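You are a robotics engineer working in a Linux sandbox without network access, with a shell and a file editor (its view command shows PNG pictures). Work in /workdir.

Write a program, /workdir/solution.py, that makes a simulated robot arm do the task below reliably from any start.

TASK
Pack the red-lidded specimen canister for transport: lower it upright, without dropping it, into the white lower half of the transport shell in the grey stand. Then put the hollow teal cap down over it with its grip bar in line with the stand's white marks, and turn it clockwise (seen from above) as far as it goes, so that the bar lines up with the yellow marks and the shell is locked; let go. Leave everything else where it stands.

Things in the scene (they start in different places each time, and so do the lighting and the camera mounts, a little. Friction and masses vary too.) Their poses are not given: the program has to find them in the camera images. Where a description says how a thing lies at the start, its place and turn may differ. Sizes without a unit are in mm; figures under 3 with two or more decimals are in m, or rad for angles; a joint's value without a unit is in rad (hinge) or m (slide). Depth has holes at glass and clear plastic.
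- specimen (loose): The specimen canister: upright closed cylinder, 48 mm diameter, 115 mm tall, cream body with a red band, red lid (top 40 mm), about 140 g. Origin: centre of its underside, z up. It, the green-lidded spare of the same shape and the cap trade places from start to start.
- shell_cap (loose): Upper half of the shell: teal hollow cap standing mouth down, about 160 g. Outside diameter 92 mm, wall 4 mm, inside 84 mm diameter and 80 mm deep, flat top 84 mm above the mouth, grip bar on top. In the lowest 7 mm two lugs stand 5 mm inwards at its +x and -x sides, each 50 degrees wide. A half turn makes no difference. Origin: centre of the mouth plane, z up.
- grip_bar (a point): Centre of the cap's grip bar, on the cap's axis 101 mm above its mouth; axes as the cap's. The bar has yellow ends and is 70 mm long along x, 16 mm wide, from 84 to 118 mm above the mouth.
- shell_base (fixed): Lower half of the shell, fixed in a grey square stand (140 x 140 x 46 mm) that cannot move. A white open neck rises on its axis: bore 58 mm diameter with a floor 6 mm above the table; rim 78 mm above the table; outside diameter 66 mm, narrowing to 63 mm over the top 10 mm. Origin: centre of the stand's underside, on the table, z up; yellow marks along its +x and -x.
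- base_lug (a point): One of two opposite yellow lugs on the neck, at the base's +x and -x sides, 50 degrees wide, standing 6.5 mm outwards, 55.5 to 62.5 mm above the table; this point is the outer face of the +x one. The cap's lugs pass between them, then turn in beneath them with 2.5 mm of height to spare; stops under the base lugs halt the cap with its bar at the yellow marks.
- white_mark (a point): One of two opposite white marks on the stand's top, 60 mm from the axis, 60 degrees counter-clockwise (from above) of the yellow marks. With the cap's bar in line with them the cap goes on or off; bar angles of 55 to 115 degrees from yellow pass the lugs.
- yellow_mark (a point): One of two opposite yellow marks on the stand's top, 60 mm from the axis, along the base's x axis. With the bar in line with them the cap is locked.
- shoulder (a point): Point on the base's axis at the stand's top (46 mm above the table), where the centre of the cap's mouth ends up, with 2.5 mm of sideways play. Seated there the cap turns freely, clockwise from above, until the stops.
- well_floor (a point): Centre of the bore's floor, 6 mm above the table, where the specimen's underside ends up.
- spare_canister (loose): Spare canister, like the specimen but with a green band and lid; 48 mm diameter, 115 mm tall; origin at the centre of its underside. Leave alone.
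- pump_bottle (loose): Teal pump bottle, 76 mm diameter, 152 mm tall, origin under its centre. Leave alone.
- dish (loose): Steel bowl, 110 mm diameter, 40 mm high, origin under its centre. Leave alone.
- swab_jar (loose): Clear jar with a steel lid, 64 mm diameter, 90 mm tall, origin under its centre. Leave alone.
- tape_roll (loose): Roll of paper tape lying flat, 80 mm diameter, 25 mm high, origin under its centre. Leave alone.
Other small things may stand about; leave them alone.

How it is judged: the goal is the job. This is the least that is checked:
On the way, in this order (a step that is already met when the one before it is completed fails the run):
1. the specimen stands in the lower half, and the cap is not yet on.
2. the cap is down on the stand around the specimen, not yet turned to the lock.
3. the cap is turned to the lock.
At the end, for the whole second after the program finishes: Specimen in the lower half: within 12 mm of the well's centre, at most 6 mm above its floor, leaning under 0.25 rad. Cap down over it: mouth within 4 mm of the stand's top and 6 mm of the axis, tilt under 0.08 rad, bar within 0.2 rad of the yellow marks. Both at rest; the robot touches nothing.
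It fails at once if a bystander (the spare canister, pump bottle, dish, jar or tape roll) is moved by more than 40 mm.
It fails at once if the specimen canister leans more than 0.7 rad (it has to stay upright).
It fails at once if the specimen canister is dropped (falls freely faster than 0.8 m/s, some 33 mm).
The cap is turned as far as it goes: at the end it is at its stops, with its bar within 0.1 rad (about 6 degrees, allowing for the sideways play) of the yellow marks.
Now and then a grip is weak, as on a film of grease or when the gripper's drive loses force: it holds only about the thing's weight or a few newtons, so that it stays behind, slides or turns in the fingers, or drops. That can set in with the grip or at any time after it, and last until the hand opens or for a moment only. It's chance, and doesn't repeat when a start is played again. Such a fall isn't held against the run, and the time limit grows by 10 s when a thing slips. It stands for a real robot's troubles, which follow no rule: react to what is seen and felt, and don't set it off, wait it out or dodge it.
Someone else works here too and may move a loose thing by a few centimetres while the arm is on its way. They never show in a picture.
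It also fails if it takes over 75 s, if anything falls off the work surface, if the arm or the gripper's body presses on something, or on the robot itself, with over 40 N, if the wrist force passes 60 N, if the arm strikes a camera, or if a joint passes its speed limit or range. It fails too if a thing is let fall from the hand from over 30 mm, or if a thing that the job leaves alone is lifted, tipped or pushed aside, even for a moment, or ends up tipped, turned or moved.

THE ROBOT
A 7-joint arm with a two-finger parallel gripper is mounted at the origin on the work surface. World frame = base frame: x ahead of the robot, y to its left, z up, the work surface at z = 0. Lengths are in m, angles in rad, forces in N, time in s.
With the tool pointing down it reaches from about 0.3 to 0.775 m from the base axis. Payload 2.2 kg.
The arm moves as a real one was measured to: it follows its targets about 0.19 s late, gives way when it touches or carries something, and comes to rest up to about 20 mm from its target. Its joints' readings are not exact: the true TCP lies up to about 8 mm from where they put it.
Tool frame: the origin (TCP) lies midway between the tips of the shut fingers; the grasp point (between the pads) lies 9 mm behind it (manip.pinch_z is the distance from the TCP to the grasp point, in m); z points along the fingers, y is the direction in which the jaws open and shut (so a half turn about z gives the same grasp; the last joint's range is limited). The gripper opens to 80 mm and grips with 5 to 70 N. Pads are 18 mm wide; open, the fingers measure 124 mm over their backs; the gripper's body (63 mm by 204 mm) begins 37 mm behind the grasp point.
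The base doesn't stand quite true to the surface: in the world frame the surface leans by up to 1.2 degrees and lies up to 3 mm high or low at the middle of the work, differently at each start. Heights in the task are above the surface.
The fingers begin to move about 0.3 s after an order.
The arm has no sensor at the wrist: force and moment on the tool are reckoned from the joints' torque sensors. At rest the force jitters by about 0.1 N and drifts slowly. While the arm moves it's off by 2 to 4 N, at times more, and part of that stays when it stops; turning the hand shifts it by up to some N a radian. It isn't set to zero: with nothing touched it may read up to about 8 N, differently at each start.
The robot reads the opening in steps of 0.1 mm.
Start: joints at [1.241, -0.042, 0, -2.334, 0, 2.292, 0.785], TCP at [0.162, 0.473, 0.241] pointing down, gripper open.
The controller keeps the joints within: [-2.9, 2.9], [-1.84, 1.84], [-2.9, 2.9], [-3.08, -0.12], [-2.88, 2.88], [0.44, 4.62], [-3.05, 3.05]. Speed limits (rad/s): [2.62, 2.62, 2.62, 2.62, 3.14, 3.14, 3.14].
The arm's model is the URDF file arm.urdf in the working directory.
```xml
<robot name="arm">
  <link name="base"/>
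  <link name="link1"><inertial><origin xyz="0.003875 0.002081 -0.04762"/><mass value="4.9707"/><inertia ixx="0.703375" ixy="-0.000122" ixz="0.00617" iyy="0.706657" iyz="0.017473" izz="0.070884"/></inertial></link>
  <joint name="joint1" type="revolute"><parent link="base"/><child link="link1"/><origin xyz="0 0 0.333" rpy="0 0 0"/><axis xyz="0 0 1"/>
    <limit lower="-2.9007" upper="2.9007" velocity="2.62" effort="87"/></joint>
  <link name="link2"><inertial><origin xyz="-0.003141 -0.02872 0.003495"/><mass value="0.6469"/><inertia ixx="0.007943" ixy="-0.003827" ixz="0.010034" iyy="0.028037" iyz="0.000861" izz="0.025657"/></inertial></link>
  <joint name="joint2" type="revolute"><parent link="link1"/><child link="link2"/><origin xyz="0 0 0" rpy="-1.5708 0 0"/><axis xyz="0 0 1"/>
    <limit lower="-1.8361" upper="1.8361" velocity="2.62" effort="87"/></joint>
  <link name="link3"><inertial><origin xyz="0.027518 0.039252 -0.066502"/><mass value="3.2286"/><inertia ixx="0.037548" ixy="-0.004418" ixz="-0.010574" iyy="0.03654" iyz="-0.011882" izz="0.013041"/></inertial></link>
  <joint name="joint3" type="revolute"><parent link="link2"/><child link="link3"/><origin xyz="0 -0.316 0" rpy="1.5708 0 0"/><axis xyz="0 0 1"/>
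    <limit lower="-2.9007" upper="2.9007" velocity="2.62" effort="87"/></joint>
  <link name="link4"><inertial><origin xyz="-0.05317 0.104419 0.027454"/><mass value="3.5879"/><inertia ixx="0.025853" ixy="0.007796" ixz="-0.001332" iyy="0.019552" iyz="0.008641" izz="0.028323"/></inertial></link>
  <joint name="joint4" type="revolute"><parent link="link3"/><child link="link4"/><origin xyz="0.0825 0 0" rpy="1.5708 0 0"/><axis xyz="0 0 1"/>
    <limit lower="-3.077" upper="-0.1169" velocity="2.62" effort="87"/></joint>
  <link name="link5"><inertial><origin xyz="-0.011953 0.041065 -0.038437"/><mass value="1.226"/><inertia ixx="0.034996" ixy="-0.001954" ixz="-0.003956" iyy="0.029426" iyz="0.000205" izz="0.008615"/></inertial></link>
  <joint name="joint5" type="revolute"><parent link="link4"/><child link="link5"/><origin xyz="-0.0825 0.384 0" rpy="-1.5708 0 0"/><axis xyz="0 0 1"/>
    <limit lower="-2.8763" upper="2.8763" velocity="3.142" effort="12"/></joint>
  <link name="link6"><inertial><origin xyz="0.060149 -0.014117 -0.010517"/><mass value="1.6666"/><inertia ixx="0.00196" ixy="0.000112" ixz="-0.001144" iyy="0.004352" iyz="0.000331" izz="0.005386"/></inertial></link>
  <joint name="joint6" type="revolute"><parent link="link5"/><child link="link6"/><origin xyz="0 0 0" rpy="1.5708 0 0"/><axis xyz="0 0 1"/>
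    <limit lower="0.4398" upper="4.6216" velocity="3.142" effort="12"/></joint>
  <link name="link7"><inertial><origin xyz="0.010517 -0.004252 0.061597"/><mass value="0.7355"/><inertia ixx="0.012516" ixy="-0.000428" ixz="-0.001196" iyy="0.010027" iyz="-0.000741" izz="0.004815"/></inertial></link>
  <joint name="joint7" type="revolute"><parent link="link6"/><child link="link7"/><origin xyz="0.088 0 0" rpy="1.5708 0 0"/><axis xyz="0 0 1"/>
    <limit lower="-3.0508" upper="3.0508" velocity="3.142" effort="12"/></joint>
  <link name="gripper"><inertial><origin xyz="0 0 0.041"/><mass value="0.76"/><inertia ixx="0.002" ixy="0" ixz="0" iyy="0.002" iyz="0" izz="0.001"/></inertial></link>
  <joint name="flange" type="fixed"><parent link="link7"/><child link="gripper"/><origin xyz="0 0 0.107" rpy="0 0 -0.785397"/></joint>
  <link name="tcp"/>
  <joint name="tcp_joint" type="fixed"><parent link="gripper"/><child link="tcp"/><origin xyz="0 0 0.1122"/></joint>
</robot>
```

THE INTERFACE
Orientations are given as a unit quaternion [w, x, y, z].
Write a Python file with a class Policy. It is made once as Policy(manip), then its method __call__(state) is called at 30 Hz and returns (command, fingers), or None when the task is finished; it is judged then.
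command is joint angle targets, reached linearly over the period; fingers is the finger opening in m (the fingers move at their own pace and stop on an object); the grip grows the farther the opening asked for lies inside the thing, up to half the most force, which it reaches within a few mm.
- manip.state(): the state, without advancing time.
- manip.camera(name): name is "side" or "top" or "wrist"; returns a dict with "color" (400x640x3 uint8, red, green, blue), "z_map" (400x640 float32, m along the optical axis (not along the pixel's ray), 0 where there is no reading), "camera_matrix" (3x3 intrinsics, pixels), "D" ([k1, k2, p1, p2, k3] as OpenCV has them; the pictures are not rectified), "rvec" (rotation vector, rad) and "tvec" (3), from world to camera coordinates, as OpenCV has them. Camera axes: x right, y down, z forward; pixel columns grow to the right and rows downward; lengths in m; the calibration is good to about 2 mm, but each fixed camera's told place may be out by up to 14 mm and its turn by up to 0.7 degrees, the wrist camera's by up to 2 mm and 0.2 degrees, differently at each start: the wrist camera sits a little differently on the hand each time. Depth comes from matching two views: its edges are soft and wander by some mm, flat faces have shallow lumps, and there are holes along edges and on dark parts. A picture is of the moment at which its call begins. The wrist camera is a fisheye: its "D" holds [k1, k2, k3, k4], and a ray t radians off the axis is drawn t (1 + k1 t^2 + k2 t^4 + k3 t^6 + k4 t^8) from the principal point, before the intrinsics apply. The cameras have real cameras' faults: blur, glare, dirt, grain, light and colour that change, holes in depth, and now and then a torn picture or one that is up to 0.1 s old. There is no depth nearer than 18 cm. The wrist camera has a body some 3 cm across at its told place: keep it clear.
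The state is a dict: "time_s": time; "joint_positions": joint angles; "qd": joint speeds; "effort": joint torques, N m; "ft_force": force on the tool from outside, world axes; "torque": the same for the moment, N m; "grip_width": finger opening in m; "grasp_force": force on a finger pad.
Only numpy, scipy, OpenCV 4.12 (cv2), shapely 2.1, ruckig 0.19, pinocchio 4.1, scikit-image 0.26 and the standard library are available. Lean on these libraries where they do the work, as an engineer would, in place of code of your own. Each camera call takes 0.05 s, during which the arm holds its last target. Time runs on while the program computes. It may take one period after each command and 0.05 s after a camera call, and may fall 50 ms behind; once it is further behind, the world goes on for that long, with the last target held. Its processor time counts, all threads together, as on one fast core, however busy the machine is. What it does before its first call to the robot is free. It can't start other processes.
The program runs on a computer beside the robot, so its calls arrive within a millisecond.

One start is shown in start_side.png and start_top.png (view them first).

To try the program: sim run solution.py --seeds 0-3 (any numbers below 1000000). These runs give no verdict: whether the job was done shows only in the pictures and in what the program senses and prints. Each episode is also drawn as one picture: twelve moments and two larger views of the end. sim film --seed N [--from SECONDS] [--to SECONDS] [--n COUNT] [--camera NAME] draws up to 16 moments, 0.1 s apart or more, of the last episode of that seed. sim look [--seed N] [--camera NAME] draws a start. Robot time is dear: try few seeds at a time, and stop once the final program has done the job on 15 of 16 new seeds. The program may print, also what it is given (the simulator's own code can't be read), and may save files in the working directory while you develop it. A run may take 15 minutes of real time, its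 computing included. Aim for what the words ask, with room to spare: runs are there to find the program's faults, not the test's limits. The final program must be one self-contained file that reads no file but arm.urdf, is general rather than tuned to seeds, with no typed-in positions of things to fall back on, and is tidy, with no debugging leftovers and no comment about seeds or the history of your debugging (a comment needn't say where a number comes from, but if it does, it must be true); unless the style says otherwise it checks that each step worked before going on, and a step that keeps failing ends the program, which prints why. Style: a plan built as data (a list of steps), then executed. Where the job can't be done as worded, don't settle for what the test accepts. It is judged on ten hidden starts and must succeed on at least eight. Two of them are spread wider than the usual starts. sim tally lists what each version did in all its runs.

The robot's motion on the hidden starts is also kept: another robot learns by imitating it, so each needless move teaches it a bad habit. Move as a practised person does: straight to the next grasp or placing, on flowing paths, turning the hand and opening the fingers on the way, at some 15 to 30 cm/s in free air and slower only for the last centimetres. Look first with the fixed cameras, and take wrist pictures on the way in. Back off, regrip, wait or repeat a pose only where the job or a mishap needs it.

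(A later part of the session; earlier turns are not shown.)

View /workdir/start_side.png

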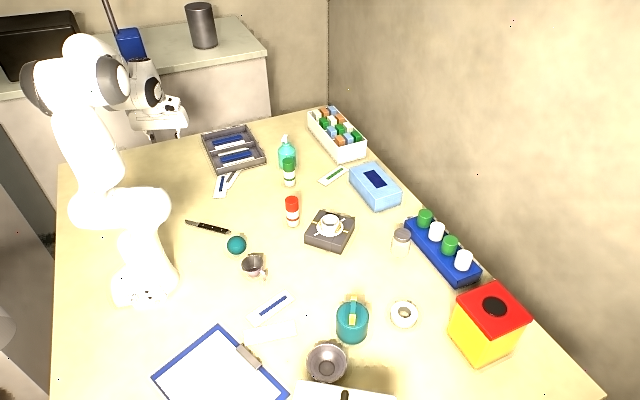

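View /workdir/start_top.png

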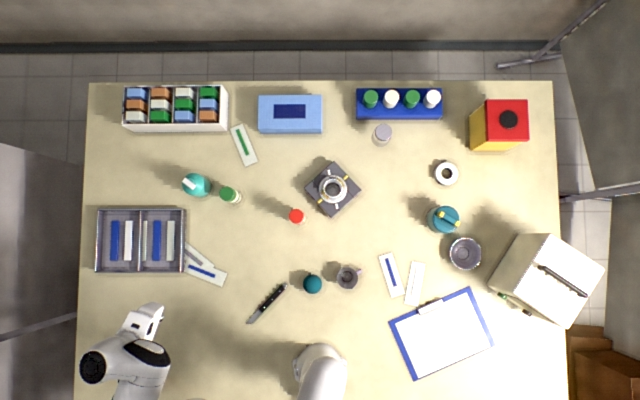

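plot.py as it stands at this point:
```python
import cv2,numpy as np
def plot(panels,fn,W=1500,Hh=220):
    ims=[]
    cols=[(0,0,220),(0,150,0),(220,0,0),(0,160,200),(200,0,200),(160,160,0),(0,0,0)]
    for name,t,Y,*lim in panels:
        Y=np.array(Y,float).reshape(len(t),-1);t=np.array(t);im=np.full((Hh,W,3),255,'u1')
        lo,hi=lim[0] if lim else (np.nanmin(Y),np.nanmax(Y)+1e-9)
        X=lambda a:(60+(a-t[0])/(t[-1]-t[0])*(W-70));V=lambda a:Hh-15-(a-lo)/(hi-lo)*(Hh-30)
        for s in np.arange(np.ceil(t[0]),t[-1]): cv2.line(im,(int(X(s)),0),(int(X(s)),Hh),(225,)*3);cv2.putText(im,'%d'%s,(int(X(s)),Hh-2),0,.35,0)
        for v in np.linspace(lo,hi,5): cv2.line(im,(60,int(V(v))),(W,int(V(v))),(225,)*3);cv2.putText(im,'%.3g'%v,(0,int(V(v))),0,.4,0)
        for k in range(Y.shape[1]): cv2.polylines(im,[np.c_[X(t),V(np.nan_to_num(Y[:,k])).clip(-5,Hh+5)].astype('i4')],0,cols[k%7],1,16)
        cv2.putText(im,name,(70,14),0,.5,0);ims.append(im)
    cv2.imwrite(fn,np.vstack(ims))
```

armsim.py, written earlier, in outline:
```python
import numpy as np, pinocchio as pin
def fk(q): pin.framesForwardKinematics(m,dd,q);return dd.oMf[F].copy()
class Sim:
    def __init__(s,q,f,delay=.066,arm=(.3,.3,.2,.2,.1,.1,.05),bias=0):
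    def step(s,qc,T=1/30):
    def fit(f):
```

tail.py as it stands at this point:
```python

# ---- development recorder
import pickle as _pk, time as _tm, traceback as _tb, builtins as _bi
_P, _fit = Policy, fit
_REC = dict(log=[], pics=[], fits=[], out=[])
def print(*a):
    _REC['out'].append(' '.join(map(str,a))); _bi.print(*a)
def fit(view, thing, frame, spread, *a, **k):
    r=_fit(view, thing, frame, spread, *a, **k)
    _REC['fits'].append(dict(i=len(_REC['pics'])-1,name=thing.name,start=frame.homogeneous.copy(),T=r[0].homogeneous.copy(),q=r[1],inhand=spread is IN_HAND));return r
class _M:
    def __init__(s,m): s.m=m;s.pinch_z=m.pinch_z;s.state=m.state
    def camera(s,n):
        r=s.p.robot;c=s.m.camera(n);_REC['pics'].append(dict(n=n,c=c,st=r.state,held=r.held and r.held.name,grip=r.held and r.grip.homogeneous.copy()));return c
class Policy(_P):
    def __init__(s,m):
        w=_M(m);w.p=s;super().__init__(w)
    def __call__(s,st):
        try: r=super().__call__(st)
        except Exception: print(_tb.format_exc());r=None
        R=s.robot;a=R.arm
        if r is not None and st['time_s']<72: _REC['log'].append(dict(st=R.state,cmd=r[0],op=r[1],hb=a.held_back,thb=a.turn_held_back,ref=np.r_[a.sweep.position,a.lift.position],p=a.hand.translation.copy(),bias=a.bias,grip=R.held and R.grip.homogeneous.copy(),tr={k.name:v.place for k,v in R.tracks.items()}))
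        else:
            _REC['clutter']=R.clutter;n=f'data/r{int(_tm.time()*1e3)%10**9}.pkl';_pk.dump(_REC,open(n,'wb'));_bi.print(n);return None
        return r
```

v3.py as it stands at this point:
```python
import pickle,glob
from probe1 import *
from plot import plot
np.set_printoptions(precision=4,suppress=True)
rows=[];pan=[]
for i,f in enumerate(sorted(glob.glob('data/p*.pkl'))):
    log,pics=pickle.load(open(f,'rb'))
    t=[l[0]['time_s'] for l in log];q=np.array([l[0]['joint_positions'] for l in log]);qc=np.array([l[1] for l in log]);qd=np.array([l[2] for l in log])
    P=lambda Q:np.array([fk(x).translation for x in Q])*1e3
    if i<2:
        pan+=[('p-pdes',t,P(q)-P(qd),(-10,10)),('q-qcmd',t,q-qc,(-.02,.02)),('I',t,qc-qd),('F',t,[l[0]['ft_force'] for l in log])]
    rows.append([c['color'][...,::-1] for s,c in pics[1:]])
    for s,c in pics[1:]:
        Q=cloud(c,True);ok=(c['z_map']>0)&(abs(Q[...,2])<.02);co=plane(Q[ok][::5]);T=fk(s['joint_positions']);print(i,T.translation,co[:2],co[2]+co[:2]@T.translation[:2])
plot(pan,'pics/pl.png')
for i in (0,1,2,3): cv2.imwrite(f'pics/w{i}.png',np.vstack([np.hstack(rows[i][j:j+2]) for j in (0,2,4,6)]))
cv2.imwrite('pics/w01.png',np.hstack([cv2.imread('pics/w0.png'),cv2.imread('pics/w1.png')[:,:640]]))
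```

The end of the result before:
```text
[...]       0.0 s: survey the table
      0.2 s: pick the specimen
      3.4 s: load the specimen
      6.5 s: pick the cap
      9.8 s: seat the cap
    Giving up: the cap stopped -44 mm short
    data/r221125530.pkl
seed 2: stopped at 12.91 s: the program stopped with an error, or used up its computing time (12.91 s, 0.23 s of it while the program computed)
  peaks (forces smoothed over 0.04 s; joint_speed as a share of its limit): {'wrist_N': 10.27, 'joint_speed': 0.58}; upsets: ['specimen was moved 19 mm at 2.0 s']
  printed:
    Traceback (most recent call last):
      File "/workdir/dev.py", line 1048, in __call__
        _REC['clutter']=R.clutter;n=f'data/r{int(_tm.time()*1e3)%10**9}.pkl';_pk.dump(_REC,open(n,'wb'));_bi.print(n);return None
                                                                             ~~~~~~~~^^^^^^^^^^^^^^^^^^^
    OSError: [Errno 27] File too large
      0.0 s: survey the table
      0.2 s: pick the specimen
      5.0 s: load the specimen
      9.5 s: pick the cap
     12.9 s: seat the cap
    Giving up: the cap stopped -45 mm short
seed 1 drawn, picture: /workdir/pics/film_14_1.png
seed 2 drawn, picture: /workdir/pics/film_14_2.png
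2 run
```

```bash
cd /workdir; ls -la data/r*; python3 - <<'E'
s=open('tail.py').read()
s=s.replace("_REC['clutter']=R.clutter;","_REC['clutter']=R.clutter;[p.update(c=dict(p['c'],color=cv2.imencode('.png',p['c']['color'])[1],z_map=p['c']['z_map'][::4,::4].copy() if p['n']=='wrist' else p['c']['z_map'])) for p in _REC['pics']];")
open('tail.py','w').write(s)
E
cat > an.py <<'E'
import sys,pickle,glob,re
exec(open('solution.py').read())
from plot import plot
from armsim import fk
np.set_printoptions(precision=1,suppress=True,linewidth=170)
TH={t.name:t for t in(SPECIMEN,CAP,STAND)}
def load(seed):
    f=None;cur=None
    for l in open('runs.txt'):
        m=re.match(r'seed (\d+):',l)
        if m: cur=int(m[1])
        if cur==seed and l.strip().startswith('data/r'): f=l.strip()
    R=pickle.load(open(f,'rb'))
    for p in R['pics']:
        c=p['c']
        if c['color'].ndim<3:
            c['color']=cv2.imdecode(c['color'],1)
            if p['n']=='wrist': c['z_map']=np.kron(c['z_map'],np.ones((4,4),'f4'))
    return R
def mkview(p):
    T=fk(p['st']['joint_positions']);w=p['st']['grip_width']
    return View(p['c'],4,[(FINGER,T*pose(yaw=a)*pose(y=w/2)) for a in(0,np.pi)]),T
def sheet(R,t0,t1,n=12):
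    idx=[i for i,p in enumerate(R['pics']) if t0<=p['st']['time_s']<=t1]
    if len(idx)>n: idx=[idx[int(k)] for k in np.linspace(0,len(idx)-1,n)]
    ims=[]
    for i in idx:
        p=R['pics'][i];im=p['c']['color'][...,::-1].copy();txt='%.2f'%p['st']['time_s']
        if p['n']=='wrist':
          v,T=mkview(p)
          for f in R['fits']:
            if f['i']!=i: continue
            fr=pin.SE3(f['T']);th=TH[f['name']];pts=outline(v,th,fr)[0];txt+=' %s %.2f'%(f['name'],f['q'])
            if len(pts):
                for u in v.project(apply(fr,pts)): cv2.circle(im,tuple(np.rint(u*16).astype(int)),14,(255,0,255) if f['inhand'] else (0,255,0),-1,16,4)
            if f['inhand']: v.blockers+=[(s,fr) for s in th.solids]
        cv2.putText(im,txt,(5,20),0,.6,(0,255,255),2);ims.append(im)
    while len(ims)%3: ims.append(ims[0]*0)
    cv2.imwrite('pics/s.png',np.vstack([np.hstack(ims[i:i+3]) for i in range(0,len(ims),3)]))
def curves(R,t0=0,t1=99):
    L=[l for l in R['log'] if t0<=l['st']['time_s']<=t1];t=np.array([l['st']['time_s'] for l in L]);P=np.array([l['p'] for l in L]);V=np.gradient(P,t,axis=0)
    plot([('z ref, z',t,[[l['ref'][3],l['p'][2]] for l in L]),('vxy vz yawrate/5',t,np.c_[np.hypot(V[:,0],V[:,1]),V[:,2],np.gradient([l['ref'][2] for l in L],t)/5]),('held back mm, turn 10mrad',t,[np.r_[l['hb']*1e3,l['thb']*100] for l in L],(-6,6)),('F',t,[l['st']['ft_force'] for l in L]),('torque',t,[l['st']['torque'] for l in L]),('width,op,force',t,[[l['st']['grip_width']*1e3,l['op']*1e3,l['st']['grasp_force']] for l in L]),('cmd-q',t,[l['cmd']-l['st']['joint_positions'] for l in L],(-.15,.15))],'pics/pl.png',1600,190)
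def fits(R,t0=0,t1=99):
    for f in R['fits']:
        p=R['pics'][f['i']];t=p['st']['time_s'];T=fk(p['st']['joint_positions']);fr=pin.SE3(f['T'])
        if not t0<=t<=t1: continue
        if f['inhand']: g=T.actInv(fr);print('%.2f'%t,'   hand',f['name'],g.translation*1e3,np.degrees(g.rotation[:2,2]),'%.1f'%np.degrees(half_turn_wrap(yaw_of(g))),'q %.2f'%f['q'],'w %.1f'%(p['st']['grip_width']*1e3))
        else: print('%.2f'%t,f['name'],fr.translation*1e3,'%.1f'%np.degrees(yaw_of(fr)),'q %.2f'%f['q'],'tcp',T.translation*1e3)
if __name__=='__main__':
    R=load(int(sys.argv[1]));a=[float(x) for x in sys.argv[2:4]] or [0,99];sheet(R,*a);curves(R,*a);fits(R,*a)
E
python3 an.py 1
```

View /workdir/pics/s.png

View /workdir/pics/pl.png

```text
-rw-r--r-- 1 agent agent 52339120 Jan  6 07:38 data/r221125530.pkl
-rw-r--r-- 1 agent agent 67108864 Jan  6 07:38 data/r221133429.pkl
1.50 specimen [516.7 198.7   4.4] -0.1 q 0.88 tcp [376.7 313.3 192.6]
1.65 specimen [516.9 197.3   2.3] -0.3 q 0.81 tcp [410.9 288.2 193.6]
1.80 specimen [516.8 196.6   1. ] -0.3 q 0.76 tcp [442.7 263.  195.7]
1.95 specimen [516.4 196.7   1.5] -1.5 q 0.74 tcp [472.4 237.4 192.2]
2.10 specimen [515.9 197.1   2.3] -0.2 q 0.74 tcp [499.  213.3 179.3]
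2.25 specimen [516.2 197.7   3.8] -2.2 q 0.83 tcp [512.8 199.7 160.6]
2.40 specimen [516.2 197.9   4.5] -2.0 q 0.88 tcp [515.4 198.  137.1]
3.48    hand specimen [ 0.5 -0.7 86.7] [ 0.2 -0. ] 69.4 q 0.83 w 47.4
3.80    hand specimen [ 0.5 -0.7 86.6] [ 0.2 -0. ] 69.4 q 0.82 w 47.4
4.12    hand specimen [ 0.4 -0.8 86.7] [0.3 0.1] 69.4 q 0.83 w 47.4
4.30    hand specimen [ 0.4 -0.8 86.6] [0.3 0.1] 69.5 q 0.76 w 47.4
4.30 stand [657.6  15.4   6.5] 45.4 q 0.89 tcp [556.8 145.8 186.7]
4.45    hand specimen [ 0.5 -0.7 86.3] [0.3 0.1] 69.4 q 0.77 w 47.4
4.45 stand [658.7  13.4   5.2] 45.8 q 0.97 tcp [574.  114.8 203.7]
4.60    hand specimen [ 0.5 -0.8 86.4] [0.3 0.1] 69.4 q 0.70 w 47.4
4.60 stand [659.2  11.8   3.6] 45.6 q 1.00 tcp [589.4  89.5 222.3]
4.75    hand specimen [ 0.5 -0.8 86.2] [0.4 0.2] 69.4 q 0.74 w 47.4
4.75 stand [659.5  10.7   3. ] 45.7 q 0.94 tcp [612.7  62.1 240.9]
4.90    hand specimen [ 0.6 -0.8 86. ] [0.4 0.2] 69.4 q 0.77 w 47.4
4.90 stand [659.4  10.3   1.5] 45.8 q 1.00 tcp [636.8  34.9 243.8]
5.05    hand specimen [ 4.7 -7.5 78.9] [0.2 0.1] 69.4 q 0.77 w 47.4
5.05 stand [659.2  10.4   1.3] 45.8 q 0.99 tcp [651.8  17.2 231.5]
5.20    hand specimen [ 0.9 -0.8 85.5] [0.3 0.3] 69.4 q 0.82 w 47.4
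5.20 stand [658.7  11.1   1.9] 46.1 q 1.00 tcp [657.   12.8 211.8]
5.35    hand specimen [ 1.  -0.8 85.2] [0.4 0.3] 69.3 q 0.79 w 47.4
5.35 stand [658.4  11.3   2. ] 46.1 q 1.00 tcp [659.4  12.  191.8]
5.50    hand specimen [ 0.7 -1.  85.8] [0.4 0.3] 69.4 q 0.85 w 47.4
5.50 stand [658.2  11.7   2.2] 46.2 q 1.00 tcp [660.   10.7 178.3]
5.65    hand specimen [ 0.7 -1.  85.7] [0.4 0.4] 69.4 q 0.85 w 47.4
5.97    hand specimen [ 0.5 -0.8 86. ] [0.4 0.2] 69.3 q 0.63 w 47.4
8.05 cap [610.1 331.3   3.6] 7.6 q 0.35 tcp [623.6 190.3 197.3]
8.20 cap [609.1 331.2   1.5] 155.0 q 0.72 tcp [616.9 233.  197.2]
8.35 cap [609.3 330.3   2.3] 154.1 q 0.84 tcp [611.  273.2 196.1]
8.50 cap [609.6 329.5   3.4] 154.7 q 0.80 tcp [609.1 309.2 190.8]
8.65 cap [609.5 329.6   3.6] 154.9 q 0.74 tcp [608.  331.7 172.6]
8.80 cap [609.  330.1   3.7] 155.0 q 0.67 tcp [607.7 340.  147.3]
8.80 cap [609.  330.2   3.7] 155.0 q 0.66 tcp [607.7 340.  147.3]
8.95 cap [608.4 330.3   3.5] 155.0 q 0.63 tcp [609.  336.2 125.4]
8.95 cap [608.4 330.4   3.5] 155.0 q 0.62 tcp [609.  336.2 125.4]
```

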